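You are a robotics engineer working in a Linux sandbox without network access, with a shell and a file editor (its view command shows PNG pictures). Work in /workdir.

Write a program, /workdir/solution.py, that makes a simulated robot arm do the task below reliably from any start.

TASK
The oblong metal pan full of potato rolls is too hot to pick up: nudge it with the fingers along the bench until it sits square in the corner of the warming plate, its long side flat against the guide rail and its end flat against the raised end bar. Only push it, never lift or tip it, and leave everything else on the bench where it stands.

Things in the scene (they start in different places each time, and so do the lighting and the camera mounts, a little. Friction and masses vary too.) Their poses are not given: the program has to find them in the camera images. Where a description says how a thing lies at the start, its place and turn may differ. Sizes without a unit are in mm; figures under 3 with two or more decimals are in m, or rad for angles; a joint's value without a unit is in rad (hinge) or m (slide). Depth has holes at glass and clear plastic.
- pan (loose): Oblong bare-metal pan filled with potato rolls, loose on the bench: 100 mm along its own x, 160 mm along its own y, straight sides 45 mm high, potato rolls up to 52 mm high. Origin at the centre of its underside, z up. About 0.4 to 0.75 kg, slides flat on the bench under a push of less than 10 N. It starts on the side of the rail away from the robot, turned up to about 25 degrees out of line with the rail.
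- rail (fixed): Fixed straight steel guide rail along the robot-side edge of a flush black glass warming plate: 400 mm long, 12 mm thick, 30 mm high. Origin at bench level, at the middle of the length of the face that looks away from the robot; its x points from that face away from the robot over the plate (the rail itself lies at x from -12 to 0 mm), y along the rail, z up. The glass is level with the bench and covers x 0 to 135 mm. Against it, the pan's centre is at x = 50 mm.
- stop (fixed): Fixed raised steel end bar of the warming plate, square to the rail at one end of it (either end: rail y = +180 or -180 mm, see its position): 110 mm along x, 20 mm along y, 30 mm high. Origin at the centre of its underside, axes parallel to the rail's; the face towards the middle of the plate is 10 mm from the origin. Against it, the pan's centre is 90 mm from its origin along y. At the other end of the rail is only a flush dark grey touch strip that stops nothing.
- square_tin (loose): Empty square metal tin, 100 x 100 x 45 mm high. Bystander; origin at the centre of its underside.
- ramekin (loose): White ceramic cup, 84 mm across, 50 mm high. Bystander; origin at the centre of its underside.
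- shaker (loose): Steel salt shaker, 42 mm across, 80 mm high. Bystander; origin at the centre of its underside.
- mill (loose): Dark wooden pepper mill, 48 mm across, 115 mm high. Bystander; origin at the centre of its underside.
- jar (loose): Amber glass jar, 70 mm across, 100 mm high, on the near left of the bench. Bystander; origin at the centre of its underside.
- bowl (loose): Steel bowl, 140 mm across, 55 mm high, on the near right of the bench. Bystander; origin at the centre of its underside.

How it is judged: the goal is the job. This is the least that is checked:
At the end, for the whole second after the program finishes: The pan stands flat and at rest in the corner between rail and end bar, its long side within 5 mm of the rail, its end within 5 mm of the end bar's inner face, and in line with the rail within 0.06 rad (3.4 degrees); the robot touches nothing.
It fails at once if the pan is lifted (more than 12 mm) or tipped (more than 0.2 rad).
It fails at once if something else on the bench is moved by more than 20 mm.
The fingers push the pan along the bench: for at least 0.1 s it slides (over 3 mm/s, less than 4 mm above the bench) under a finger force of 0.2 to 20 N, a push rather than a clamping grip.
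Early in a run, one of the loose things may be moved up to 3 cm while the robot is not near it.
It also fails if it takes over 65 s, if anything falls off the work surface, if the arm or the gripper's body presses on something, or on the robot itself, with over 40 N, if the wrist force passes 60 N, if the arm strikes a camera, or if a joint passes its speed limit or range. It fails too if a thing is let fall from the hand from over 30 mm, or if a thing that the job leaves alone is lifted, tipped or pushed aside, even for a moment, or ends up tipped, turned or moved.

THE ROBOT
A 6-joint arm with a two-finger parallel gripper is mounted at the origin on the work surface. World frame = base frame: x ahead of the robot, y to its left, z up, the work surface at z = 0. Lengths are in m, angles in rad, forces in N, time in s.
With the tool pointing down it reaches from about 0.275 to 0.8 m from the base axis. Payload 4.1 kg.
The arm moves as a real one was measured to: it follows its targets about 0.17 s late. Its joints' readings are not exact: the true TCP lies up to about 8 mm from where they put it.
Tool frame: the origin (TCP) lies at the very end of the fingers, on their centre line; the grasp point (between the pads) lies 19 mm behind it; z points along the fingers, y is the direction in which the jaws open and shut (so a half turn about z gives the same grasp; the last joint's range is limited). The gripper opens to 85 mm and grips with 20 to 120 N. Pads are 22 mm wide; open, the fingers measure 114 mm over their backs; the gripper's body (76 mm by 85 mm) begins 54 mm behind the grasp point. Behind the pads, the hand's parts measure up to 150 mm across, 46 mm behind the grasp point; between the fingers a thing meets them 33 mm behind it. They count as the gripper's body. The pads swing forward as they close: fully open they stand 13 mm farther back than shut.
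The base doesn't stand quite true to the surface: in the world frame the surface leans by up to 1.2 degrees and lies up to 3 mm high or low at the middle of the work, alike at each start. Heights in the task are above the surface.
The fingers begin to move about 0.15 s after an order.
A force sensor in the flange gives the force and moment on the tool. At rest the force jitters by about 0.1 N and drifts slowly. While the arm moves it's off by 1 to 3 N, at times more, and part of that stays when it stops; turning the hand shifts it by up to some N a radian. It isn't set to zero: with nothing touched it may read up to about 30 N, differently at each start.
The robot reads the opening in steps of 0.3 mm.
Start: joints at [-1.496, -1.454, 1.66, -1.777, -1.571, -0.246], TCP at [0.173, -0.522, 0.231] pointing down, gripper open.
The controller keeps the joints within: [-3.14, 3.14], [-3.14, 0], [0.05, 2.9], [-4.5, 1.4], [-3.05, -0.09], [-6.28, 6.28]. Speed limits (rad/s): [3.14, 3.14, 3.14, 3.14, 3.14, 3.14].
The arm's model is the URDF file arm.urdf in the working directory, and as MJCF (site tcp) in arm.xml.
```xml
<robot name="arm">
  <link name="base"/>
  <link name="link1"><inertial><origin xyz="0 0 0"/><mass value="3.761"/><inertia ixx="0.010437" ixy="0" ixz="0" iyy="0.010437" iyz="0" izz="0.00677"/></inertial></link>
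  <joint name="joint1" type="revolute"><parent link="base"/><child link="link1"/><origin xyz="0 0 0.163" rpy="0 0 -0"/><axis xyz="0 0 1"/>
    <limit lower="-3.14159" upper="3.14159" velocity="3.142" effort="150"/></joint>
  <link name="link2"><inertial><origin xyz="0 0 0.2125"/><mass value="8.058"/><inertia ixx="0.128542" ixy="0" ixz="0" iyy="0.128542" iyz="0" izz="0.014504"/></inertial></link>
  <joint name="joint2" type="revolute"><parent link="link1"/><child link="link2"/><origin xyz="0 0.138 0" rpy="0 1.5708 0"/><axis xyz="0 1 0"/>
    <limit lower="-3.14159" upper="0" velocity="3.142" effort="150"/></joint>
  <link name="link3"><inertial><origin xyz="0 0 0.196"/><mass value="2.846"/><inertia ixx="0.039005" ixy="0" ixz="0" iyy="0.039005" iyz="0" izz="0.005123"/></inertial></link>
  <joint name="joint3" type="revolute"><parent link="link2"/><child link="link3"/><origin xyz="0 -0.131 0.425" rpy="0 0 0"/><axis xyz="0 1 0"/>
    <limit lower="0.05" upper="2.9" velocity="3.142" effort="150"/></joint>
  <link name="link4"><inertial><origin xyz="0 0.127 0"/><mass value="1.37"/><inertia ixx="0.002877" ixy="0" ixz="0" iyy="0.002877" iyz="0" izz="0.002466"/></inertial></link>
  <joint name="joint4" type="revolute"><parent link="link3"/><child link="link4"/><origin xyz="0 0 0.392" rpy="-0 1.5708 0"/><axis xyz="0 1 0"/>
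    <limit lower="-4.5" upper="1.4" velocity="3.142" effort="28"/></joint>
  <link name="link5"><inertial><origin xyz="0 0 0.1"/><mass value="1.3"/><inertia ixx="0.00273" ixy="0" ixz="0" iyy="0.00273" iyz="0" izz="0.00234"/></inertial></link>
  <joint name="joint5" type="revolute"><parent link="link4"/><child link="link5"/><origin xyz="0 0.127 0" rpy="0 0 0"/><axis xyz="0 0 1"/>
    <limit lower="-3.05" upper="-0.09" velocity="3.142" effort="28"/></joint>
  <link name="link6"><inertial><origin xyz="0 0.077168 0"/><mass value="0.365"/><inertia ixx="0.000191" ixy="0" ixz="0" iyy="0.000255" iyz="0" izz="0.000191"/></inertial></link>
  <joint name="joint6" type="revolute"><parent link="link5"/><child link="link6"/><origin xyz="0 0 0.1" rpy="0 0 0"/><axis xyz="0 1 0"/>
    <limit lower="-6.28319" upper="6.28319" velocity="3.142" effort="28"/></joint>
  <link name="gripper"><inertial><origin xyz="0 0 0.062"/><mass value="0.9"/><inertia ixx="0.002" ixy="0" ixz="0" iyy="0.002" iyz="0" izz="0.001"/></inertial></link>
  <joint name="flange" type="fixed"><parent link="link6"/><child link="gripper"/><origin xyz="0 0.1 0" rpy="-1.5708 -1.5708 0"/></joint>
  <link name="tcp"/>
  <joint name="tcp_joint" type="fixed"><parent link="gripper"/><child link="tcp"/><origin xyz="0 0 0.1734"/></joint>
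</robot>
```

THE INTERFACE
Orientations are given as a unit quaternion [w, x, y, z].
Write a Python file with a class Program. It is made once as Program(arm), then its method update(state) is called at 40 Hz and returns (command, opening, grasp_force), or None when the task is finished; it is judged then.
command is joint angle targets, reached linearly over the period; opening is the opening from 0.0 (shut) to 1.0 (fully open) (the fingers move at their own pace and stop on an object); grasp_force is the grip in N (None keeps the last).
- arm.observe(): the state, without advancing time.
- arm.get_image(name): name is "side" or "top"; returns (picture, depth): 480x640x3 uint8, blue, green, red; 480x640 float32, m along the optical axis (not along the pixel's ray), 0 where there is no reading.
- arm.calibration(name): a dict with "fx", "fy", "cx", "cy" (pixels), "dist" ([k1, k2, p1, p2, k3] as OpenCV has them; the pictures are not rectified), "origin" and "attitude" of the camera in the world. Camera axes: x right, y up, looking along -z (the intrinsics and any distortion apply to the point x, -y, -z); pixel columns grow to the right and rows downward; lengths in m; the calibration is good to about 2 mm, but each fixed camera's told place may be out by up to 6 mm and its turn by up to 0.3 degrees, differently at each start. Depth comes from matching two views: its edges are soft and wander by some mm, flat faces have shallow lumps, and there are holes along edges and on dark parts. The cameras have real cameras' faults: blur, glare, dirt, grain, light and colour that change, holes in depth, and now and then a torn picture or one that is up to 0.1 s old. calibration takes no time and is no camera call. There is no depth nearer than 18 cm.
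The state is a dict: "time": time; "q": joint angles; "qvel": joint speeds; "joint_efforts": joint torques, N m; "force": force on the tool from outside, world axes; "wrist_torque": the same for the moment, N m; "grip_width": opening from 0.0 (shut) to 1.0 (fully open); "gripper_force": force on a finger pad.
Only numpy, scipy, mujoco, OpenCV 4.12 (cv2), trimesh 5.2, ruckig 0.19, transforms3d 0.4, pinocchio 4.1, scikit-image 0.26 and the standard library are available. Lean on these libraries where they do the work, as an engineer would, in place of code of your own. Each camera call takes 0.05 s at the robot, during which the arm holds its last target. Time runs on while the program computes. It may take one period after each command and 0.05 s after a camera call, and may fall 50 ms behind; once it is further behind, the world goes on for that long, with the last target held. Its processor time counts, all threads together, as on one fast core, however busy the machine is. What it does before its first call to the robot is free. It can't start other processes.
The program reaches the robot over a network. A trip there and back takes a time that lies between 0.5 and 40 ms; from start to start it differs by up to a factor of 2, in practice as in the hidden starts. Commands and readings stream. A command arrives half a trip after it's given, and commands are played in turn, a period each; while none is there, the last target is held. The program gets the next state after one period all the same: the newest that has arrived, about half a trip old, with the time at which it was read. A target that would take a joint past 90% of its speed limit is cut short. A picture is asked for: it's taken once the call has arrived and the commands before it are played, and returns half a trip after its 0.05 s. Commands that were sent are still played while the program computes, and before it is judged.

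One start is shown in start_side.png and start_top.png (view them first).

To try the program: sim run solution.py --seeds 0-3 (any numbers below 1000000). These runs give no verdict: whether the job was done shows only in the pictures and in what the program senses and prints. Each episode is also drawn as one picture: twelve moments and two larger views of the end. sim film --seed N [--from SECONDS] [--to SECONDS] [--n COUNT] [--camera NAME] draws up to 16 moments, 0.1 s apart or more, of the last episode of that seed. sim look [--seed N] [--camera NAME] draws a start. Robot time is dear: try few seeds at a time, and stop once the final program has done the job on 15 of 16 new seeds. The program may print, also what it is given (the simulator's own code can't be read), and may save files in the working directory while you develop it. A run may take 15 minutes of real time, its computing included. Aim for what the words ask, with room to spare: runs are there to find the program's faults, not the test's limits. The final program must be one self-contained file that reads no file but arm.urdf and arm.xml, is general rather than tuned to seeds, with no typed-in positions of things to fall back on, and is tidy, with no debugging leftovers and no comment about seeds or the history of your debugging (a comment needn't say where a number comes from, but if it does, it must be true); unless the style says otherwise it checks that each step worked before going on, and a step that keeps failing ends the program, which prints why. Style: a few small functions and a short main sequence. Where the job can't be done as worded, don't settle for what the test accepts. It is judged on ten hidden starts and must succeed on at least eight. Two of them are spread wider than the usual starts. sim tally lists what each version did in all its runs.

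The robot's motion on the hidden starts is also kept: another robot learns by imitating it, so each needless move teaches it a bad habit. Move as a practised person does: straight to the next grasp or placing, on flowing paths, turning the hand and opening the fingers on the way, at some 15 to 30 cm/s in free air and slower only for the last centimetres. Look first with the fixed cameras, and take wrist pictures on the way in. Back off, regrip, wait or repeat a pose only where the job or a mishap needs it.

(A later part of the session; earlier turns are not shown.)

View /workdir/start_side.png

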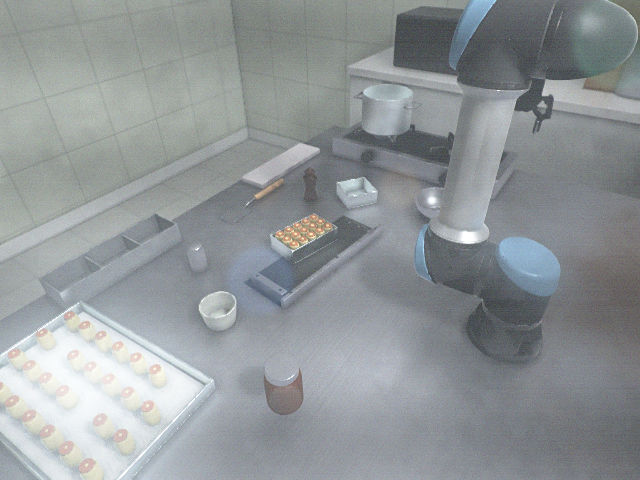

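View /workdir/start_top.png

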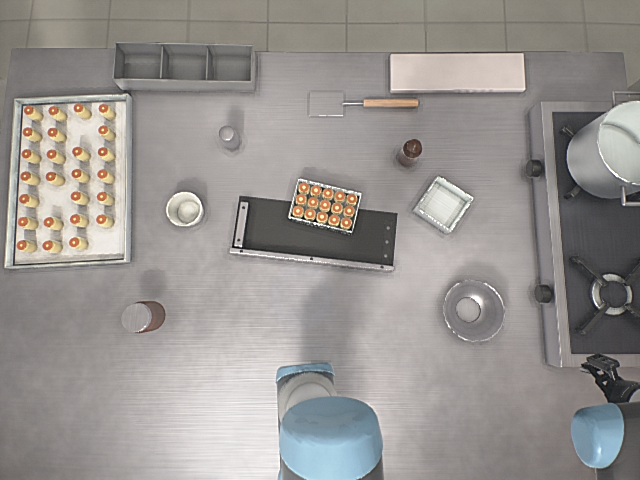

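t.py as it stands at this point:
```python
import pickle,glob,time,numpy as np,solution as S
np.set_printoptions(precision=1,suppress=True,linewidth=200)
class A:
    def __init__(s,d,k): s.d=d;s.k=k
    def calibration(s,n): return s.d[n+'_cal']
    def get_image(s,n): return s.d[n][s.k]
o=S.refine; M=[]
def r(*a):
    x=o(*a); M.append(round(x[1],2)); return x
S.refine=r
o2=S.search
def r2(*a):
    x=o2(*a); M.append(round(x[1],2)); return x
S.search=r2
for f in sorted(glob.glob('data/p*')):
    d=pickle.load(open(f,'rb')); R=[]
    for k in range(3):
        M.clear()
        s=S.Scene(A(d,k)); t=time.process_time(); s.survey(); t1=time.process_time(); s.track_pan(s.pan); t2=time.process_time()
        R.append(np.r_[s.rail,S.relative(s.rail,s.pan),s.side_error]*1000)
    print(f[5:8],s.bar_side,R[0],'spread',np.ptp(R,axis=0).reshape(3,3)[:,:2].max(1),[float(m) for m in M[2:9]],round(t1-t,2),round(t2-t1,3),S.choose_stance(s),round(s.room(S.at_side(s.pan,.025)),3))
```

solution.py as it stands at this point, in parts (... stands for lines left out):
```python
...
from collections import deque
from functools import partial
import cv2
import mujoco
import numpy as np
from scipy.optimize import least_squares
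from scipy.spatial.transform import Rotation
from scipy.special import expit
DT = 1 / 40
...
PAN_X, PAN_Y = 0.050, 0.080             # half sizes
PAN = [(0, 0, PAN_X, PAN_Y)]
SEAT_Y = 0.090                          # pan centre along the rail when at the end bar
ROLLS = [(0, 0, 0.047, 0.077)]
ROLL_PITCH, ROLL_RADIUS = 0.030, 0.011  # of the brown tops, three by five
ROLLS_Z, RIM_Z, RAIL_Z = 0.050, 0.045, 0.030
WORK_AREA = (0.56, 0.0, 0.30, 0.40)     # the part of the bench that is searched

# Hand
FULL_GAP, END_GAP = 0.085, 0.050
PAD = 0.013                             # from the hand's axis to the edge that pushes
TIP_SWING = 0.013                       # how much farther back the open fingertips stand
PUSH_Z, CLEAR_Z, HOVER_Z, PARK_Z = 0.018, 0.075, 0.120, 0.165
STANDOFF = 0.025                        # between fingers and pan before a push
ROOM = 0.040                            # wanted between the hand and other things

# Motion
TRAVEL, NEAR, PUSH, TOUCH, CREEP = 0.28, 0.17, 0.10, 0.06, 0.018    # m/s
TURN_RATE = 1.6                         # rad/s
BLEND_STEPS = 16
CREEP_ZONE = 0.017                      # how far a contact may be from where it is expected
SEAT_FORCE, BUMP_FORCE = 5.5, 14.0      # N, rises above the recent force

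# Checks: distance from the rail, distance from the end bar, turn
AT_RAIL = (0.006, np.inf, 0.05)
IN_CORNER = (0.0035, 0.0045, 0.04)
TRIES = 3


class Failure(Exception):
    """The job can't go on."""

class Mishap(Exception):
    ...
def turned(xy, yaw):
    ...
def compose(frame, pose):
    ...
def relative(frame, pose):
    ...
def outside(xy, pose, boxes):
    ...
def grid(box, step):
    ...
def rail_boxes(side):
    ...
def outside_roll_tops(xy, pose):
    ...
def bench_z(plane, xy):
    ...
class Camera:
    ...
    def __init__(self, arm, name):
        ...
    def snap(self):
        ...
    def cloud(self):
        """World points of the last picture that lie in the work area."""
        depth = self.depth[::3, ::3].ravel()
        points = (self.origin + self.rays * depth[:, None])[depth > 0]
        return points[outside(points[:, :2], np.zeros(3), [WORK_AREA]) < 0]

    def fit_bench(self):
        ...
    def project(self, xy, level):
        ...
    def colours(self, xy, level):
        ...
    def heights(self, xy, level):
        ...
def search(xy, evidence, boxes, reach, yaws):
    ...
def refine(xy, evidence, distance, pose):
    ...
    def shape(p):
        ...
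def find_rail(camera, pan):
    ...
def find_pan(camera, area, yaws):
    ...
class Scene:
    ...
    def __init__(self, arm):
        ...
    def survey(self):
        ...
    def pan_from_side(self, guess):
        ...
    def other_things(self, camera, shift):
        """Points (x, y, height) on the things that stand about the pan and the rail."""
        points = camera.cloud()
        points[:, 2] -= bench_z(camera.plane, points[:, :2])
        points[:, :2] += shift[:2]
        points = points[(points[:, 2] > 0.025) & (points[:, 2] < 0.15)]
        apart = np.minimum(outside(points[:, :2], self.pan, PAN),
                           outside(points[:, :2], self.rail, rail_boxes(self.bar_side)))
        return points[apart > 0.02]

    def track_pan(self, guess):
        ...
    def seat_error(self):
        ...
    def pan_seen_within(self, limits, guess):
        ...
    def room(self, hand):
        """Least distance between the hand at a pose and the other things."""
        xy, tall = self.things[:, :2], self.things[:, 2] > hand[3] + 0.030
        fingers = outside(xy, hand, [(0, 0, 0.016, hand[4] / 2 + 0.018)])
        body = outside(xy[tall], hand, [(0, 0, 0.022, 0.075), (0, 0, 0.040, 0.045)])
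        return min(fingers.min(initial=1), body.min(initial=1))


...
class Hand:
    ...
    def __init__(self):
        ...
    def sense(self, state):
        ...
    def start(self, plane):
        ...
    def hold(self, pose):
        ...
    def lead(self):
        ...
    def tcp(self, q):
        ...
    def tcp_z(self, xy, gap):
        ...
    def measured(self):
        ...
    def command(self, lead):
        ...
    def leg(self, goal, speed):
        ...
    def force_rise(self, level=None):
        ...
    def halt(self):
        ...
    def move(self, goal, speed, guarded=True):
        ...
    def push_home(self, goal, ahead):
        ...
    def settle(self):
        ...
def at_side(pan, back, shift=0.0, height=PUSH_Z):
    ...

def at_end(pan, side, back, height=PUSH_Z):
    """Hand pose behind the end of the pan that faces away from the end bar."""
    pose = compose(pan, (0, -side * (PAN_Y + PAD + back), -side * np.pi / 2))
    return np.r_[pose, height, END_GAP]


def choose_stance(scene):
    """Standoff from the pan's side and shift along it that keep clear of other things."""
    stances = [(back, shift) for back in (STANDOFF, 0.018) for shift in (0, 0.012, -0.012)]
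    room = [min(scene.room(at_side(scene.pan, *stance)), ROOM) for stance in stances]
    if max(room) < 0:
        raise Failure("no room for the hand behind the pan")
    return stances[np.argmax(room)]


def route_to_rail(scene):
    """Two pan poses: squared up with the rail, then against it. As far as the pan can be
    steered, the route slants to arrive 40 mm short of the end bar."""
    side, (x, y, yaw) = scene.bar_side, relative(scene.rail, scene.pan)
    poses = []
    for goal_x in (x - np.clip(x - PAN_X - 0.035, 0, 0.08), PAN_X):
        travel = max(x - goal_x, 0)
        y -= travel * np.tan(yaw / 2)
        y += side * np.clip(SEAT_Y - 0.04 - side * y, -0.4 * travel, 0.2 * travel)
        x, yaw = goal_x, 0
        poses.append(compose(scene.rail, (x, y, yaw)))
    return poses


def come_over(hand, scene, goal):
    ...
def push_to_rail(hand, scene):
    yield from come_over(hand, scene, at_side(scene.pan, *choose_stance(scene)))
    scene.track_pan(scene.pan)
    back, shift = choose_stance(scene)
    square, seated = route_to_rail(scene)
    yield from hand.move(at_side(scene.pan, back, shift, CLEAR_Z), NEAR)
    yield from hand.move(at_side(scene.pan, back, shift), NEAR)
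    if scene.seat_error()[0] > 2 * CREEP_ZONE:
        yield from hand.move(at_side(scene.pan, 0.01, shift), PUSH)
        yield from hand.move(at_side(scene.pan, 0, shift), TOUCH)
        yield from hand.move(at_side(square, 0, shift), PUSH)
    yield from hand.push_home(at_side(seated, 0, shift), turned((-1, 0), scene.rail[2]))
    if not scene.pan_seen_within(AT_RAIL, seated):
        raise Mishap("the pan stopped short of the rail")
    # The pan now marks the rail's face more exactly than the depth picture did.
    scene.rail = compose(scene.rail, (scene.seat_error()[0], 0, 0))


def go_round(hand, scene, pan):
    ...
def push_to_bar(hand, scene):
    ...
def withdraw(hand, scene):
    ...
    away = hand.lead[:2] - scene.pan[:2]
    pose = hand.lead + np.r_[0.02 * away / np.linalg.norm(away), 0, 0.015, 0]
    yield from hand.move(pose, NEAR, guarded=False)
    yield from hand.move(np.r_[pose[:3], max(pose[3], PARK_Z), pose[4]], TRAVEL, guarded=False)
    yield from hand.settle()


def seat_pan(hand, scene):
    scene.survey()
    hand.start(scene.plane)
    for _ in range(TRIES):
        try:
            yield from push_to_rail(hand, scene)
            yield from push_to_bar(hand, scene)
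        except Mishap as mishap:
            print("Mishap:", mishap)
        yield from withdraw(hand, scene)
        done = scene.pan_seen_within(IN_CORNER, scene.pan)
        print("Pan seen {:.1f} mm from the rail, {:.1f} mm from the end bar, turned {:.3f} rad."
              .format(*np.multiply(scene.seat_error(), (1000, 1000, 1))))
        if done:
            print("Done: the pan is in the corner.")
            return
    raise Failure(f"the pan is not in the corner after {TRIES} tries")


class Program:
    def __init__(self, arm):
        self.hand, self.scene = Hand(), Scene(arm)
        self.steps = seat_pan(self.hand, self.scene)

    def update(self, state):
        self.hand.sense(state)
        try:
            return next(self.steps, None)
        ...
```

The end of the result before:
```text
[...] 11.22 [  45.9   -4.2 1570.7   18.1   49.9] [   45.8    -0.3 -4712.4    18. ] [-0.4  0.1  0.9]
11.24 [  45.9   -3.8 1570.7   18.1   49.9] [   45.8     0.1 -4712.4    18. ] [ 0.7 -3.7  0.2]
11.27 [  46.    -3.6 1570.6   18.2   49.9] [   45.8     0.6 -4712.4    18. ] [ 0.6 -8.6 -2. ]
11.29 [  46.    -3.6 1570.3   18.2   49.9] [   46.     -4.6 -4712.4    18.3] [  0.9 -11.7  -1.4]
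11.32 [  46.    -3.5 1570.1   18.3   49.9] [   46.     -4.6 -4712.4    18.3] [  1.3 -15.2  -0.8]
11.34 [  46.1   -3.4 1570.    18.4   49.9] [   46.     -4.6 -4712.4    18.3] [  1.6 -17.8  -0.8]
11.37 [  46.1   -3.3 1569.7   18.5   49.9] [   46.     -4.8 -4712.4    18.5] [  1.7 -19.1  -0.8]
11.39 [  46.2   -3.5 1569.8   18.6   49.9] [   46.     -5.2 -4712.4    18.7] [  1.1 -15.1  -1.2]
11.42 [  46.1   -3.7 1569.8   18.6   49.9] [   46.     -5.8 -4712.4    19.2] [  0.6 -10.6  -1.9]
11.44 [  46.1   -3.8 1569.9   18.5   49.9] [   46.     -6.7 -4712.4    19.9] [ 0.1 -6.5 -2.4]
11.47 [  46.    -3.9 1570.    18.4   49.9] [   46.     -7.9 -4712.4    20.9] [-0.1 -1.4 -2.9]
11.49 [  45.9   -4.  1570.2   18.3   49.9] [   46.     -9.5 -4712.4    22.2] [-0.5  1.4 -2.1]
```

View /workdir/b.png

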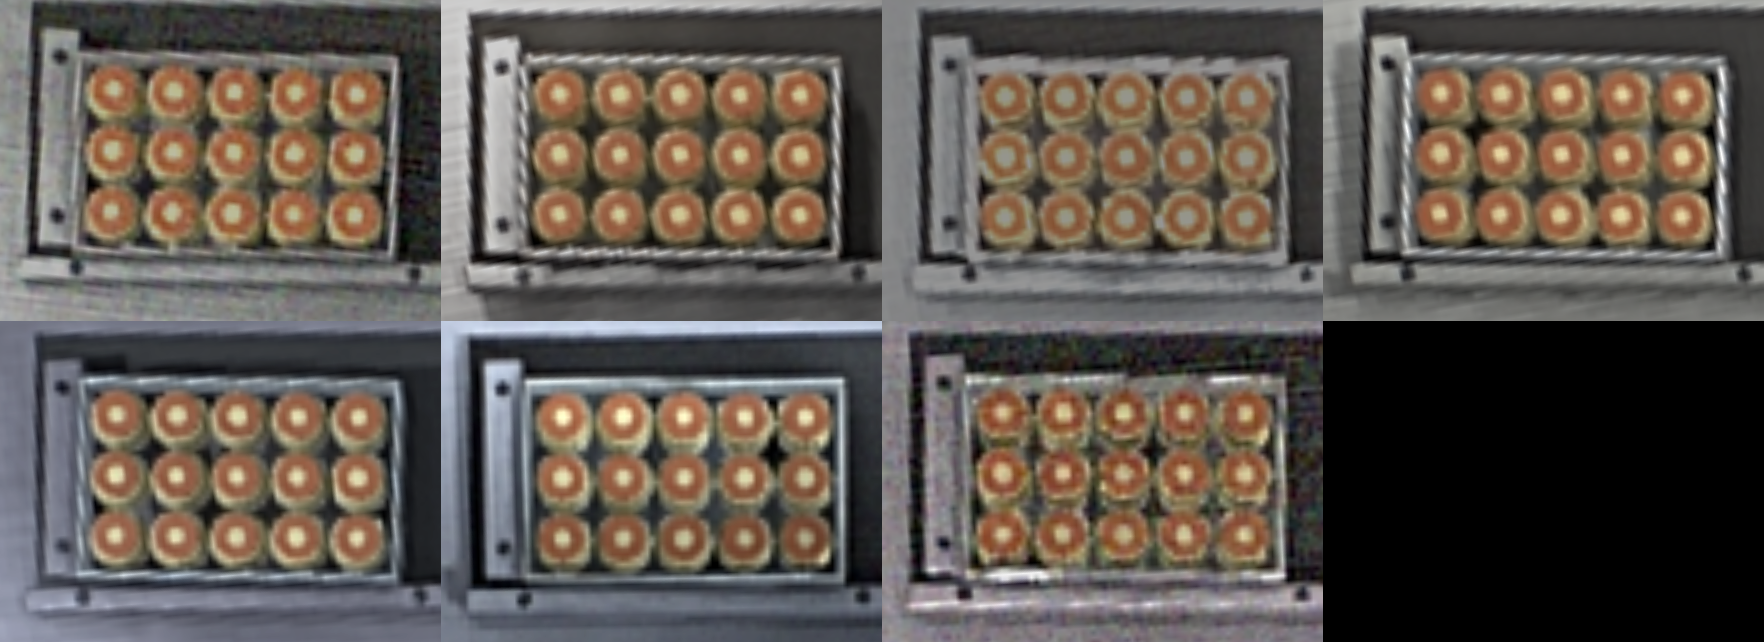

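```bash
cd /workdir; cat > v6.py <<'E'
import pickle,glob,cv2,numpy as np,solution as S
class A:
    def __init__(s,d,k): s.d=d;s.k=k
    def calibration(s,n): return s.d[n+'_cal']
    def get_image(s,n): return s.d[n][s.k]
L=[]
for f in sorted(glob.glob('data/p*')):
    d=pickle.load(open(f,'rb')); s=S.Scene(A(d,0)); s.survey(); c=s.top
    c.depth=cv2.medianBlur(c.depth,5); P=c.cloud(); P[:,2]-=S.bench_z(c.plane,P[:,:2])
    k=(abs(P[:,0]-.79)<.04)&(P[:,1]<-.05)&(P[:,1]>-.3)&(P[:,2]>.011)&(P[:,2]<.025)
    h=S.at_side(s.pan,.025); ap=np.minimum(S.outside(P[:,:2],s.pan,S.PAN),S.outside(P[:,:2],s.rail,S.rail_boxes(s.bar_side)))>.02
    r0=s.room(h); s.things=P[ap&(P[:,2]>.012)&(P[:,2]<.15)]
    print(f[5:8],h[:3].round(3),round(r0,3),round(s.room(h),3))
    if f[5:8] in('p7_','p5_','p18','p4_'):
        g=S.grid((.75,-.05,.12,.27),.001); col=c.colours(g,.015).astype('u1'); H=c.heights(g,.015)
        z=cv2.applyColorMap(np.clip(np.nan_to_num(H)/.03*255,0,255).astype('u1'),cv2.COLORMAP_JET)
        m=abs(S.outside(g,h,[(0,.047,.013,.006),(0,-.047,.013,.006)]))<.001; col[m]=(0,0,255); z[m]=255
        L.append(np.hstack([col[::-1,::-1],z[::-1,::-1]]))
cv2.imwrite('b.png',np.vstack(L))
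E
python3 v6.py
```

View /workdir/b.png

```text
p0_ [ 0.695  0.053 -0.149] 0.13 0.127
p10 [ 0.71   0.059 -0.046] 0.112 0.112
p11 [ 0.7   -0.092 -0.439] 0.109 0.106
p12 [ 0.729  0.057 -0.082] 0.112 0.114
p13 [ 0.66   0.009 -0.156] 0.117 0.118
p14 [ 0.671 -0.122 -0.08 ] 0.093 0.086
p15 [ 0.664 -0.109 -0.273] 0.075 0.072
p16 [ 0.703 -0.002  0.073] 0.068 0.063
p17 [0.688 0.016 0.003] 0.102 0.098
p18 [ 0.737 -0.037  0.03 ] 0.045 0.044
p19 [ 0.72   0.024 -0.229] 0.11 0.111
p1_ [ 0.738 -0.04   0.227] 0.092 0.056
p20 [ 0.706 -0.121  0.274] 0.093 0.071
p21 [ 0.685 -0.12  -0.399] 0.113 0.114
p22 [ 0.659 -0.027 -0.007] 0.081 0.08
p23 [ 0.647  0.011 -0.126] 0.107 0.108
p24 [ 0.698 -0.084 -0.382] 0.097 0.096
p25 [ 0.721 -0.091  0.032] 0.107 0.079
p26 [ 0.713 -0.122  0.144] 0.11 0.085
p27 [ 0.653 -0.095  0.125] 0.101 0.099
p28 [ 0.697 -0.043  0.198] 0.093 0.08
p29 [ 0.687 -0.045 -0.453] 0.11 0.103
p2_ [ 0.667 -0.063  0.108] 0.076 0.076
p30 [0.679 0.044 0.132] 0.101 0.101
p31 [ 0.72  -0.099 -0.194] 0.087 0.08
p3_ [ 0.695  0.005 -0.127] 0.083 0.079
p4_ [ 0.743  0.041 -0.18 ] 0.08 0.078
p5_ [ 0.766 -0.008  0.223] 0.039 0.041
p6_ [ 0.713 -0.027  0.309] 0.07 0.065
p7_ [ 0.772 -0.136 -0.429] 0.114 -0.001
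p8_ [ 0.658  0.092 -0.092] 0.099 0.099
p9_ [ 0.675 -0.1   -0.045] 0.099 0.1
```

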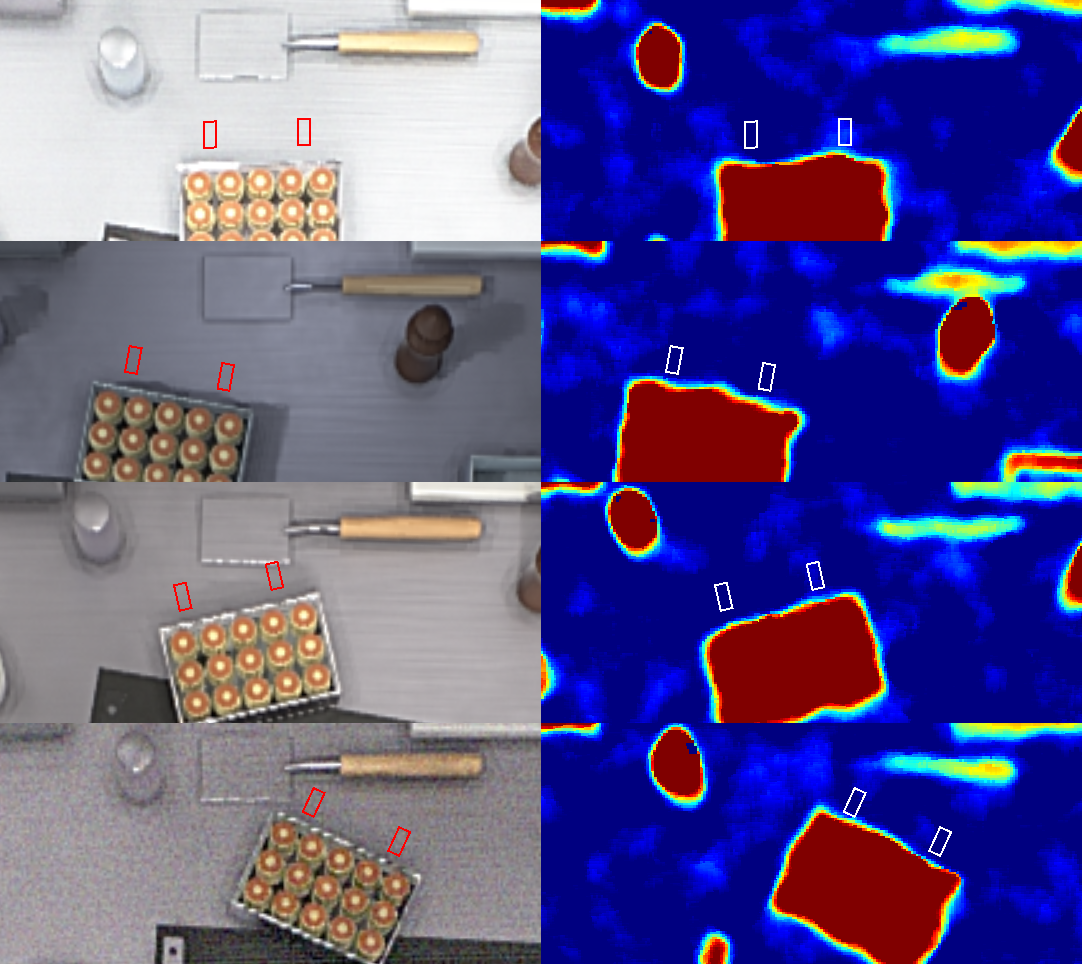

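```bash
cd /workdir; python3 - <<'E'
s=open('solution.py').read()
def rep(a,b):
    global s
    assert s.count(a)==1,a
    s=s.replace(a,b)
def between(a,b,new):
    global s
    i=s.index(a); j=s.index(b,i) if b else len(s)
    s=s[:i]+new+s[j:]
rep("depth = self.depth[::3, ::3].ravel()","depth = cv2.medianBlur(self.depth, 5)[::3, ::3].ravel()")
rep("(points[:, 2] > 0.025)","(points[:, 2] > 0.013)")
between("        xy, tall = self.things","        return min(fingers",'''        xy, above_tips = self.things[:, :2], self.things[:, 2] - hand[3]
        fingers = outside(xy[above_tips > -0.007], hand, [(0, 0, PAD, hand[4] / 2 + 0.016)])
        body = outside(xy[above_tips > 0.030], hand, [(0, 0, 0.022, 0.075), (0, 0, 0.040, 0.045)])
''')
between("def choose_stance","def route_to_rail",'''def choose_stance(scene):
    """Standoff from the pan's side, shift along it and fingertip height: the first that
    leaves enough room to other things, or else the roomiest."""
    stances = [(back, shift, height) for back in (STANDOFF, 0.018)
               for height in (PUSH_Z, HIGH_PUSH_Z) for shift in (0, 0.012, -0.012)]
    room = [min(scene.room(at_side(scene.pan, *stance)), ROOM) for stance in stances]
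    if max(room) < -0.005:              # soft depth edges make things look a little larger
        raise Failure("no room for the hand behind the pan")
    return stances[np.argmax(room)]


''')
rep("back, shift = choose","back, shift, height = choose")
rep("at_side(scene.pan, back, shift), NEAR","at_side(scene.pan, back, shift, height), NEAR")
rep("at_side(scene.pan, 0.01, shift)","at_side(scene.pan, 0.01, shift, height)")
rep("at_side(scene.pan, 0, shift)","at_side(scene.pan, 0, shift, height)")
rep("PUSH_Z, CLEAR_Z, HOVER_Z, PARK_Z = 0.018, 0.075, 0.120, 0.165","PUSH_Z, HIGH_PUSH_Z = 0.018, 0.032      # below the rail's top; over low things behind the pan\nCLEAR_Z, HOVER_Z, PARK_Z = 0.075, 0.120, 0.165")
rep('''# Checks: distance from the rail, distance from the end bar, turn
AT_RAIL = (0.006, np.inf, 0.05)
IN_CORNER = (0.0035, 0.0045, 0.04)''','''# What the camera must confirm once a contact has been felt, with allowance for its own
# error: distance from the rail, distance from the end bar, turn.
AT_RAIL = (0.006, np.inf, 0.05)
IN_CORNER = (0.0035, 0.006, 0.04)''')
between("def seat_pan","class Program",'''def seat_pan(hand, scene):
    scene.survey()
    hand.start(scene.plane)
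    for _ in range(TRIES):
        try:
            yield from push_to_rail(hand, scene)
            yield from push_to_bar(hand, scene)
        except Mishap as mishap:
            print("Mishap:", mishap)
            yield from withdraw(hand, scene)
            scene.track_pan(scene.pan)
            continue
        yield from withdraw(hand, scene)
        done = scene.pan_seen_within(IN_CORNER, scene.pan)
        print("Pan seen {:.1f} mm from the rail, {:.1f} mm from the end bar, turned {:.3f} rad."
              .format(*np.multiply(scene.seat_error(), (1000, 1000, 1))))
        if done:
            print("Done: the pan is in the corner.")
            return
    raise Failure(f"the pan is not in the corner after {TRIES} tries")


''')
open('solution.py','w').write(s)
E
OMP_NUM_THREADS=1 python3 t.py | sed 's/\[.*\] //' | tr '\n' ';'; cat solution.py
```

```text
p0_ -1 0.24 0.021 (0.025, 0, 0.018) 0.129;p10 1 0.23 0.021 (0.025, 0, 0.018) 0.115;p11 -1 0.22 0.02 (0.025, 0, 0.018) 0.113;p12 -1 0.23 0.018 (0.025, 0, 0.018) 0.111;p13 -1 0.21 0.019 (0.025, 0, 0.018) 0.117;p14 1 0.22 0.018 (0.025, 0, 0.018) 0.093;p15 1 0.22 0.02 (0.025, 0, 0.018) 0.07;p16 -1 0.23 0.02 (0.025, 0, 0.018) 0.068;p17 1 0.22 0.019 (0.025, 0, 0.018) 0.096;p18 1 0.21 0.018 (0.025, 0, 0.018) 0.045;p19 1 0.21 0.018 (0.025, 0, 0.018) 0.109;p1_ -1 0.2 0.018 (0.025, 0, 0.018) 0.06;p20 1 0.21 0.019 (0.025, 0, 0.018) 0.077;p21 1 0.21 0.019 (0.025, 0, 0.018) 0.112;p22 1 0.22 0.018 (0.025, 0, 0.018) 0.08;p23 -1 0.21 0.018 (0.025, 0, 0.018) 0.104;p24 -1 0.23 0.018 (0.025, 0, 0.018) 0.097;p25 -1 0.22 0.018 (0.025, 0, 0.018) 0.088;p26 -1 0.21 0.017 (0.025, 0, 0.018) 0.082;p27 1 0.21 0.021 (0.025, 0, 0.018) 0.097;p28 -1 0.21 0.019 (0.025, 0, 0.018) 0.087;p29 -1 0.21 0.018 (0.025, 0, 0.018) 0.106;p2_ -1 0.21 0.018 (0.025, 0, 0.018) 0.075;p30 1 0.21 0.019 (0.025, 0, 0.018) 0.103;p31 -1 0.21 0.025 (0.025, 0, 0.018) 0.084;p3_ -1 0.21 0.017 (0.025, 0, 0.018) 0.082;p4_ 1 0.21 0.022 (0.025, 0, 0.018) 0.083;p5_ -1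 0.21 0.018 (0.025, -0.012, 0.018) 0.039;p6_ -1 0.21 0.018 (0.025, 0, 0.018) 0.068;p7_ 1 0.21 0.018 (0.025, 0, 0.018) 0.046;p8_ 1 0.21 0.017 (0.025, 0, 0.018) 0.102;p9_ 1 0.22 0.024 (0.025, 0, 0.018) 0.099;"""Push the hot pan into the corner of the warming plate.

Two spread fingertips push the far long side until the pan meets the rail, then go round
the corner and push the end until it meets the end bar. The cameras aim and check each
push; the force sensor ends it.

A flat pose is (x, y, yaw). A hand pose is (x, y, yaw, fingertip height above the bench,
gap between the fingers), with the jaws along its own y.
"""
from collections import deque
from functools import partial

import cv2
import mujoco
import numpy as np
from scipy.optimize import least_squares
from scipy.spatial.transform import Rotation
from scipy.special import expit

DT = 1 / 40

# Things. A box is (centre x, centre y, half length in x, half length in y).
PAN_X, PAN_Y = 0.050, 0.080             # half sizes
PAN = [(0, 0, PAN_X, PAN_Y)]
SEAT_Y = 0.090                          # pan centre along the rail when at the end bar
ROLLS = [(0, 0, 0.047, 0.077)]
ROLL_PITCH, ROLL_RADIUS = 0.030, 0.011  # of the brown tops, three by five
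ROLLS_Z, RIM_Z, RAIL_Z = 0.050, 0.045, 0.030
WORK_AREA = (0.56, 0.0, 0.30, 0.40)     # the part of the bench that is searched

# Hand
FULL_GAP, END_GAP = 0.085, 0.050
PAD = 0.013                             # from the hand's axis to the edge that pushes
TIP_SWING = 0.013                       # how much farther back the open fingertips stand
PUSH_Z, HIGH_PUSH_Z = 0.018, 0.032      # below the rail's top; over low things behind the pan
CLEAR_Z, HOVER_Z, PARK_Z = 0.075, 0.120, 0.165
STANDOFF = 0.025                        # between fingers and pan before a push
ROOM = 0.040                            # wanted between the hand and other things

# Motion
TRAVEL, NEAR, PUSH, TOUCH, CREEP = 0.28, 0.17, 0.10, 0.06, 0.018    # m/s
TURN_RATE = 1.6                         # rad/s
BLEND_STEPS = 16
CREEP_ZONE = 0.017                      # how far a contact may be from where it is expected
SEAT_FORCE, BUMP_FORCE = 5.5, 14.0      # N, rises above the recent force

# What the camera must confirm once a contact has been felt, with allowance for its own
# error: distance from the rail, distance from the end bar, turn.
AT_RAIL = (0.006, np.inf, 0.05)
IN_CORNER = (0.0035, 0.006, 0.04)
TRIES = 3


class Failure(Exception):
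    """The job can't go on."""


class Mishap(Exception):
    """A step went wrong and may be tried again."""


# ---------------------------------------------------------------- flat geometry

def turned(xy, yaw):
    c, s = np.cos(yaw), np.sin(yaw)
    return np.asarray(xy) @ np.array([[c, s], [-s, c]])


def compose(frame, pose):
    return np.r_[frame[:2] + turned(pose[:2], frame[2]), frame[2] + pose[2]]


def relative(frame, pose):
    return np.r_[turned(pose[:2] - frame[:2], -frame[2]), pose[2] - frame[2]]


def outside(xy, pose, boxes):
    """How far points lie outside boxes placed at a pose (negative inside)."""
    p = turned(xy - pose[:2], -pose[2])
    return np.min([np.maximum(abs(p[..., 0] - x) - hx, abs(p[..., 1] - y) - hy)
                   for x, y, hx, hy in boxes], axis=0)


def grid(box, step):
    x, y, hx, hy = box
    nx, ny = round(hx / step), round(hy / step)
    return np.stack(np.meshgrid(x + step * np.arange(-nx, nx + 1),
                                y + step * np.arange(-ny, ny + 1), indexing="ij"), axis=-1)


def rail_boxes(side):
    """The rail, and the end bar at its +y (side 1) or -y (side -1) end."""
    return [(-0.006, 0, 0.006, 0.200), (0.055, side * 0.180, 0.055, 0.010)]


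def outside_roll_tops(xy, pose):
    p = turned(xy - pose[:2], -pose[2])
    nearest = ROLL_PITCH * np.clip(np.round(p / ROLL_PITCH), (-1, -2), (1, 2))
    return np.linalg.norm(p - nearest, axis=-1) - ROLL_RADIUS


def bench_z(plane, xy):
    return (xy - WORK_AREA[:2]) @ plane[:2] + plane[2]


# ---------------------------------------------------------------- seeing

class Camera:
    """A fixed camera, with the bench plane as this camera sees it."""

    def __init__(self, arm, name):
        self.arm, self.name = arm, name
        cal = arm.calibration(name)
        self.matrix = np.array([[cal["fx"], 0, cal["cx"]], [0, cal["fy"], cal["cy"]], [0, 0, 1]])
        self.dist = np.asarray(cal["dist"], float)
        self.origin = np.asarray(cal["origin"], float)
        self.axes = Rotation.from_quat(np.roll(cal["attitude"], -1)).as_matrix() * [1, -1, -1]
        pixels = np.stack(np.meshgrid(np.arange(0., 640, 3), np.arange(0., 480, 3)), axis=-1)
        rays = cv2.undistortPoints(pixels.reshape(-1, 1, 2), self.matrix, self.dist)[:, 0]
        self.rays = np.c_[rays, np.ones(len(rays))] @ self.axes.T
        self.picture = self.depth = self.plane = None

    def snap(self):
        self.picture, self.depth = self.arm.get_image(self.name)

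    def cloud(self):
        """World points of the last picture that lie in the work area."""
        depth = cv2.medianBlur(self.depth, 5)[::3, ::3].ravel()
        points = (self.origin + self.rays * depth[:, None])[depth > 0]
        return points[outside(points[:, :2], np.zeros(3), [WORK_AREA]) < 0]

    def fit_bench(self):
        points = self.cloud()
        terms = np.c_[points[:, :2] - WORK_AREA[:2], np.ones(len(points))]
        self.plane = np.zeros(3)
        for band in (0.025, 0.010, 0.006, 0.005):
            flat = abs(points[:, 2] - terms @ self.plane) < band
            self.plane = np.linalg.lstsq(terms[flat], points[flat, 2], rcond=None)[0]

    def project(self, xy, level):
        """Pixels and depths of a grid that lies at a level above the bench."""
        p = (np.dstack([xy, bench_z(self.plane, xy) + level]) - self.origin) @ self.axes
        ideal = p[..., :2] / p[..., 2:]
        r2 = (ideal ** 2).sum(axis=-1, keepdims=True)
        k1, k2, _, _, k3 = self.dist
        ideal *= 1 + r2 * (k1 + r2 * (k2 + r2 * k3))
        return np.float32(ideal * np.diag(self.matrix)[:2] + self.matrix[:2, 2]), p[..., 2]

    def colours(self, xy, level):
        return np.float32(cv2.remap(self.picture, self.project(xy, level)[0], None, cv2.INTER_LINEAR))

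    def heights(self, xy, level):
        """Height above the bench of what is seen towards a grid; NaN at holes in depth."""
        pixels, grid_depth = self.project(xy, level)
        depth = cv2.remap(self.depth, pixels, None, cv2.INTER_NEAREST)
        drop = self.origin[2] - bench_z(self.plane, self.origin[:2]) - level
        return np.where(depth > 0, level + drop * (1 - depth / grid_depth), np.nan)


def search(xy, evidence, boxes, reach, yaws):
    """Coarse pose of boxes, all within reach of their origin, in a map; and its score."""
    step = xy[1, 0, 0] - xy[0, 0, 0]
    patch = grid((0, 0, *reach), step)
    best = (None, -np.inf)
    for yaw in yaws:
        edge = outside(patch, np.array([0, 0, yaw]), boxes)
        shape, near = expit(-edge / 0.002), edge < 0.016
        template = (shape - shape[near].mean()) * near
        template /= (template * shape).sum()
        scores = cv2.filter2D(np.float32(evidence), -1, template, borderType=cv2.BORDER_CONSTANT)
        _, score, _, (column, row) = cv2.minMaxLoc(scores)
        if score > best[1]:
            best = (np.r_[xy[row, column], yaw], score)
    return best


def refine(xy, evidence, distance, pose):
    """Fit an outline, given as distance(xy, pose), to a map that is NaN where unknown.
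    Returns the pose and the correlation."""
    band = (abs(distance(xy, pose)) < 0.014) & np.isfinite(evidence)
    if band.sum() < 200:
        return pose, 0.0
    xy, values = xy[band], evidence[band]

    def shape(p):
        return expit(-distance(xy, p) / 0.002)

    fit = least_squares(lambda p: p[3] * shape(p) + p[4] - values,
                        np.r_[pose, 2 * values.std(), values.mean() - values.std()],
                        method="lm", ftol=1e-4, max_nfev=60)
    return fit.x[:3], np.corrcoef(shape(fit.x), values)[0, 1]


def find_rail(camera, pan):
    """Pose of the rail and the side of the end bar, from the L they make, or None.
    Takes a second picture, which has to agree with the first."""
    xy = grid(WORK_AREA, 0.002)
    first = camera.heights(xy, RAIL_Z)
    camera.snap()
    maps = np.clip(np.array([first, camera.heights(xy, RAIL_Z)]) / RAIL_Z, -0.3, 1)
    maps[:, outside(xy, pan, PAN) < 0.005] = np.nan
    thin = cv2.morphologyEx(np.nan_to_num(maps[0, ::2, ::2]), cv2.MORPH_TOPHAT, np.ones((11, 11)))
    yaws = np.arange(-0.6, 0.61, 0.04)
    found = {side: search(xy[::2, ::2], thin, rail_boxes(side), (0.15, 0.23), yaws)
             for side in (1, -1)}
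    side = max(found, key=lambda s: found[s][1])
    outline = partial(outside, boxes=rail_boxes(side))
    poses, matches = zip(*(refine(xy, raised, outline, found[side][0]) for raised in maps))
    if min(matches) < 0.6 or np.linalg.norm((poses[0] - poses[1])[:2]) > 0.007:
        return None
    return np.mean(poses, axis=0), side


def find_pan(camera, area, yaws):
    """Pose of the pan, or None: roughly as a raised warm-coloured block, then finely by
    the pattern of the rolls unless glare has washed that out."""
    xy = grid(area, 0.002)
    height = camera.heights(xy, RIM_Z - 0.007)
    blue, green, red = cv2.split(camera.colours(xy, ROLLS_Z))
    warmth = (red - blue) / (cv2.blur(blue + green + red, (5, 5)) + 60)
    warmth = np.clip((warmth - np.median(warmth)) / 0.09, 0, 1)
    raised = np.where(np.isnan(height), warmth, expit((height - 0.75 * RIM_Z) / 0.004))
    block = (warmth + raised) / 2
    hidden = cv2.dilate(np.uint8(height > ROLLS_Z + 0.03), np.ones((5, 5), np.uint8)) > 0
    pose, score = search(xy[::2, ::2], (block * ~hidden)[::2, ::2], ROLLS, (0.1, 0.11), yaws)
    pose, match = refine(xy, np.where(hidden, np.nan, block), partial(outside, boxes=ROLLS), pose)
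    if score < 0.25 or match < 0.5:
        return None
    brown = cv2.GaussianBlur(red - green, None, 1) - cv2.GaussianBlur(red - green, None, 6)
    brown[hidden | (outside(xy, pose, ROLLS) > 0)] = np.nan
    fine, match = refine(xy, brown, outside_roll_tops, pose)
    return fine if match > 0.4 and np.linalg.norm((fine - pose)[:2]) < ROLL_PITCH / 2 else pose


class Scene:
    """Where the bench, the rail, the pan and the other things are."""

    def __init__(self, arm):
        self.top, self.side = Camera(arm, "top"), Camera(arm, "side")
        self.plane = self.rail = self.bar_side = self.pan = self.side_error = self.things = None

    def survey(self):
        """Find everything, halving the two cameras' disagreement about where it is."""
        for _ in range(TRIES):
            for camera in (self.top, self.side):
                camera.snap()
            for camera in (self.top, self.side):
                camera.fit_bench()
            above = find_pan(self.top, WORK_AREA, np.arange(-1.0, 1.01, 0.1))
            if above is None:
                continue
            rail, aslant = find_rail(self.top, above), self.pan_from_side(above)
            if rail is None or aslant is None or np.linalg.norm((aslant - above)[:2]) > 0.025:
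                continue
            shift = (aslant - above) * [0.5, 0.5, 0]
            self.rail, self.bar_side, self.pan = rail[0] + shift, rail[1], above + shift
            self.side_error = aslant - self.pan
            self.plane = (self.top.plane + self.side.plane) / 2
            self.plane[2] = np.clip(self.plane[2], -0.003, 0.003)
            self.things = self.other_things(self.top, shift)
            return
        raise Failure("can't find the pan and the rail in the pictures")

    def pan_from_side(self, guess):
        return find_pan(self.side, (*guess[:2], 0.13, 0.14), guess[2] + np.arange(-0.4, 0.41, 0.1))

    def other_things(self, camera, shift):
        """Points (x, y, height) on the things that stand about the pan and the rail."""
        points = camera.cloud()
        points[:, 2] -= bench_z(camera.plane, points[:, :2])
        points[:, :2] += shift[:2]
        points = points[(points[:, 2] > 0.013) & (points[:, 2] < 0.15)]
        apart = np.minimum(outside(points[:, :2], self.pan, PAN),
                           outside(points[:, :2], self.rail, rail_boxes(self.bar_side)))
        return points[apart > 0.02]

    def track_pan(self, guess):
        """Find the pan again with the side camera; the arm hides it from the top one."""
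        for _ in range(TRIES):
            self.side.snap()
            pose = self.pan_from_side(guess)
            if pose is not None:
                self.pan = pose - self.side_error
                return
        raise Failure("lost sight of the pan")

    def seat_error(self):
        """The pan's distance from the rail and from the end bar, and its turn."""
        x, y, yaw = relative(self.rail, self.pan)
        return x - PAN_X, SEAT_Y - self.bar_side * y, yaw

    def pan_seen_within(self, limits, guess):
        """Look whether the pan is that near its seat. A single picture may be torn, so it
        takes two to say no."""
        for _ in range(2):
            self.track_pan(guess)
            x, y, yaw = self.seat_error()
            if min(x, y) > -0.01 and np.all(np.less((x, y, abs(yaw)), limits)):
                return True
        return False

    def room(self, hand):
        """Least distance between the hand at a pose and the other things."""
        xy, above_tips = self.things[:, :2], self.things[:, 2] - hand[3]
        fingers = outside(xy[above_tips > -0.007], hand, [(0, 0, PAD, hand[4] / 2 + 0.016)])
        body = outside(xy[above_tips > 0.030], hand, [(0, 0, 0.022, 0.075), (0, 0, 0.040, 0.045)])
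        return min(fingers.min(initial=1), body.min(initial=1))


# ---------------------------------------------------------------- moving

class Hand:
    """Moves the hand, pointing down. A lead point runs along straight legs and the hand
    follows its running average, which rounds the corners and the changes of speed."""

    def __init__(self):
        self.model = mujoco.MjModel.from_xml_path("arm.xml")
        self.data = mujoco.MjData(self.model)
        self.weights = np.hanning(BLEND_STEPS + 2)[1:-1]
        self.forces = deque(maxlen=20)
        self.state = self.plane = self.q = self.trail = None

    def sense(self, state):
        self.state = state
        self.forces.append(np.array(state["force"]))

    def start(self, plane):
        self.plane, self.q = plane, np.array(self.state["q"])
        self.hold(self.measured())

    def hold(self, pose):
        self.trail = deque([pose] * BLEND_STEPS, maxlen=BLEND_STEPS)

    @property
    def lead(self):
        return self.trail[-1]

    def tcp(self, q):
        self.data.qpos[:] = q
        mujoco.mj_kinematics(self.model, self.data)
        mujoco.mj_comPos(self.model, self.data)
        site = self.data.site("tcp")
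        return site.xpos.copy(), site.xmat.reshape(3, 3).copy()

    def tcp_z(self, xy, gap):
        """Height of the TCP when the fingertips are at bench level."""
        return bench_z(self.plane, xy) - TIP_SWING * (gap / FULL_GAP) ** 2

    def measured(self):
        position, axes = self.tcp(self.state["q"])
        gap = FULL_GAP * np.clip(self.state["grip_width"], 0, 1)
        yaw = np.arctan2(axes[1, 0], axes[0, 0])
        return np.r_[position[:2], yaw, position[2] - self.tcp_z(position[:2], gap), gap]

    def command(self, lead):
        self.trail.append(lead)
        pose = np.average(self.trail, axis=0, weights=self.weights)
        position = np.r_[pose[:2], pose[3] + self.tcp_z(pose[:2], pose[4])]
        attitude = Rotation.from_euler("xz", [np.pi, pose[2]]).as_matrix()
        jacobian = np.zeros((6, 6))
        for _ in range(3):
            at, axes = self.tcp(self.q)
            error = np.r_[position - at, Rotation.from_matrix(attitude @ axes.T).as_rotvec()]
            mujoco.mj_jacSite(self.model, self.data, jacobian[:3], jacobian[3:], 0)
            self.q = self.q + np.linalg.solve(jacobian, error)
        if np.linalg.norm(error) > 1e-3:
            raise Failure("the pan is out of reach")
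        return self.q.copy(), pose[4] / FULL_GAP, None

    def leg(self, goal, speed):
        """Lead points from here to a goal, turning the shorter way."""
        start, move = self.lead, goal - self.lead
        move[2] = (move[2] + np.pi / 2) % np.pi - np.pi / 2
        duration = max(np.linalg.norm(move[[0, 1, 3]]) / speed, abs(move[2]) / TURN_RATE)
        return np.linspace(start, start + move, max(round(duration / DT), 1) + 1)[1:]

    def force_rise(self, level=None):
        """How far the force has stayed from a level for two readings, which a mere tap
        doesn't last. The sensor's zero wanders, so the default is its recent level."""
        level = np.median(self.forces, axis=0) if level is None else level
        return np.linalg.norm(np.array(self.forces)[-2:] - level, axis=1).min()

    def halt(self):
        """Drop the path that the arm has yet to follow, and ease off what it has met."""
        pose = np.average(self.trail, axis=0, weights=self.weights)
        behind = (self.measured() - pose) * [1, 1, 0, 1, 0]
        pose += behind * (1 + 0.001 / max(np.linalg.norm(behind), 0.001))
        self.hold(pose)
        yield self.command(pose)

    def move(self, goal, speed, guarded=True):
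        for lead in self.leg(goal, speed):
            yield self.command(lead)
            if guarded and self.force_rise() > BUMP_FORCE:
                yield from self.halt()
                raise Mishap("the hand met something unexpected")

    def push_home(self, goal, ahead):
        """Push towards a goal, creeping over the last stretch, until the pan is stopped."""
        zone = np.r_[CREEP_ZONE * ahead, 0, 0, 0]
        if (goal - zone - self.lead)[:2] @ ahead > 0:
            yield from self.move(goal - zone, PUSH)
        level = np.median(self.forces, axis=0)
        for lead in self.leg(goal + 1.5 * zone, CREEP):
            yield self.command(lead)
            due = (goal - self.measured())[:2] @ ahead < CREEP_ZONE
            if (due and self.force_rise() > SEAT_FORCE) or self.force_rise(level) > BUMP_FORCE:
                yield from self.halt()
                return
        raise Mishap("the pan met nothing where it should have")

    def settle(self):
        for _ in range(BLEND_STEPS):
            yield self.command(self.lead)


# ---------------------------------------------------------------- the job

def at_side(pan, back, shift=0.0, height=PUSH_Z):
    """Hand pose behind the pan's far long side."""
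    return np.r_[compose(pan, (PAN_X + PAD + back, shift, 0)), height, FULL_GAP]


def at_end(pan, side, back, height=PUSH_Z):
    """Hand pose behind the end of the pan that faces away from the end bar."""
    pose = compose(pan, (0, -side * (PAN_Y + PAD + back), -side * np.pi / 2))
    return np.r_[pose, height, END_GAP]


def choose_stance(scene):
    """Standoff from the pan's side, shift along it and fingertip height: the first that
    leaves enough room to other things, or else the roomiest."""
    stances = [(back, shift, height) for back in (STANDOFF, 0.018)
               for height in (PUSH_Z, HIGH_PUSH_Z) for shift in (0, 0.012, -0.012)]
    room = [min(scene.room(at_side(scene.pan, *stance)), ROOM) for stance in stances]
    if max(room) < -0.005:              # soft depth edges make things look a little larger
        raise Failure("no room for the hand behind the pan")
    return stances[np.argmax(room)]


def route_to_rail(scene):
    """Two pan poses: squared up with the rail, then against it. As far as the pan can be
    steered, the route slants to arrive 40 mm short of the end bar."""
    side, (x, y, yaw) = scene.bar_side, relative(scene.rail, scene.pan)
    poses = []
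    for goal_x in (x - np.clip(x - PAN_X - 0.035, 0, 0.08), PAN_X):
        travel = max(x - goal_x, 0)
        y -= travel * np.tan(yaw / 2)
        y += side * np.clip(SEAT_Y - 0.04 - side * y, -0.4 * travel, 0.2 * travel)
        x, yaw = goal_x, 0
        poses.append(compose(scene.rail, (x, y, yaw)))
    return poses


def come_over(hand, scene, goal):
    """Travel to just above a goal, higher than anything that stands along the way."""
    way = hand.leg(goal, 1.0)
    near = np.linalg.norm(scene.things[:, None, :2] - way[:, :2], axis=-1).min(axis=1) < 0.10
    height = max(HOVER_Z, scene.things[near, 2].max(initial=0) + 0.03)
    yield from hand.move(np.r_[goal[:3], height, goal[4]], TRAVEL)
    yield from hand.move(np.r_[goal[:3], CLEAR_Z, goal[4]], NEAR)


def push_to_rail(hand, scene):
    yield from come_over(hand, scene, at_side(scene.pan, *choose_stance(scene)))
    scene.track_pan(scene.pan)
    back, shift, height = choose_stance(scene)
    square, seated = route_to_rail(scene)
    yield from hand.move(at_side(scene.pan, back, shift, CLEAR_Z), NEAR)
    yield from hand.move(at_side(scene.pan, back, shift, height), NEAR)
    if scene.seat_error()[0] > 2 * CREEP_ZONE:
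        yield from hand.move(at_side(scene.pan, 0.01, shift, height), PUSH)
        yield from hand.move(at_side(scene.pan, 0, shift, height), TOUCH)
        yield from hand.move(at_side(square, 0, shift), PUSH)
    yield from hand.push_home(at_side(seated, 0, shift), turned((-1, 0), scene.rail[2]))
    if not scene.pan_seen_within(AT_RAIL, seated):
        raise Mishap("the pan stopped short of the rail")
    # The pan now marks the rail's face more exactly than the depth picture did.
    scene.rail = compose(scene.rail, (scene.seat_error()[0], 0, 0))


def go_round(hand, scene, pan):
    """From the pan's side to its end: round the corner, or over it if there is no room."""
    side = scene.bar_side
    way = [np.r_[compose(pan, (x, -side * y, -side * turn)), PUSH_Z, gap] for x, y, turn, gap in
           ((0.085, 0.020, 0.0, 0.075), (0.090, 0.095, 0.6, END_GAP), (0.055, 0.122, 1.3, END_GAP))]
    if min(map(scene.room, way)) < ROOM / 2:
        way = [at_side(pan, STANDOFF), at_side(pan, STANDOFF, height=HOVER_Z),
               at_end(pan, side, STANDOFF, HOVER_Z)]
    yield from hand.move(way[0], NEAR, guarded=False)
    for pose in way[1:] + [at_end(pan, side, STANDOFF)]:
        yield from hand.move(pose, NEAR)


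def push_to_bar(hand, scene):
    """Slide the pan along the rail, bearing slightly into it. The hand starts at the
    pan's side, so its own position tells how far out the pan is."""
    side = scene.bar_side
    x = relative(scene.rail, hand.lead)[0] - PAN_X - PAD
    pan = compose(scene.rail, (x, relative(scene.rail, scene.pan)[1], 0))
    seated = compose(scene.rail, (x - 0.004, side * SEAT_Y, 0))
    yield from go_round(hand, scene, pan)
    if scene.seat_error()[1] > 1.5 * CREEP_ZONE:
        yield from hand.move(at_end(pan, side, 0.01), PUSH)
        yield from hand.move(at_end(pan, side, -0.005), TOUCH)
    yield from hand.push_home(at_end(seated, side, 0), turned((0, side), scene.rail[2]))
    scene.pan = seated


def withdraw(hand, scene):
    """Back away from the pan and rise out of the side camera's view of it."""
    away = hand.lead[:2] - scene.pan[:2]
    pose = hand.lead + np.r_[0.02 * away / np.linalg.norm(away), 0, 0.015, 0]
    yield from hand.move(pose, NEAR, guarded=False)
    yield from hand.move(np.r_[pose[:3], max(pose[3], PARK_Z), pose[4]], TRAVEL, guarded=False)
    yield from hand.settle()


def seat_pan(hand, scene):
    scene.survey()
    hand.start(scene.plane)
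    for _ in range(TRIES):
        try:
            yield from push_to_rail(hand, scene)
            yield from push_to_bar(hand, scene)
        except Mishap as mishap:
            print("Mishap:", mishap)
            yield from withdraw(hand, scene)
            scene.track_pan(scene.pan)
            continue
        yield from withdraw(hand, scene)
        done = scene.pan_seen_within(IN_CORNER, scene.pan)
        print("Pan seen {:.1f} mm from the rail, {:.1f} mm from the end bar, turned {:.3f} rad."
              .format(*np.multiply(scene.seat_error(), (1000, 1000, 1))))
        if done:
            print("Done: the pan is in the corner.")
            return
    raise Failure(f"the pan is not in the corner after {TRIES} tries")


class Program:
    def __init__(self, arm):
        self.hand, self.scene = Hand(), Scene(arm)
        self.steps = seat_pan(self.hand, self.scene)

    def update(self, state):
        self.hand.sense(state)
        try:
            return next(self.steps, None)
        except Failure as failure:
            print("Stopped:", failure)
            return None
```

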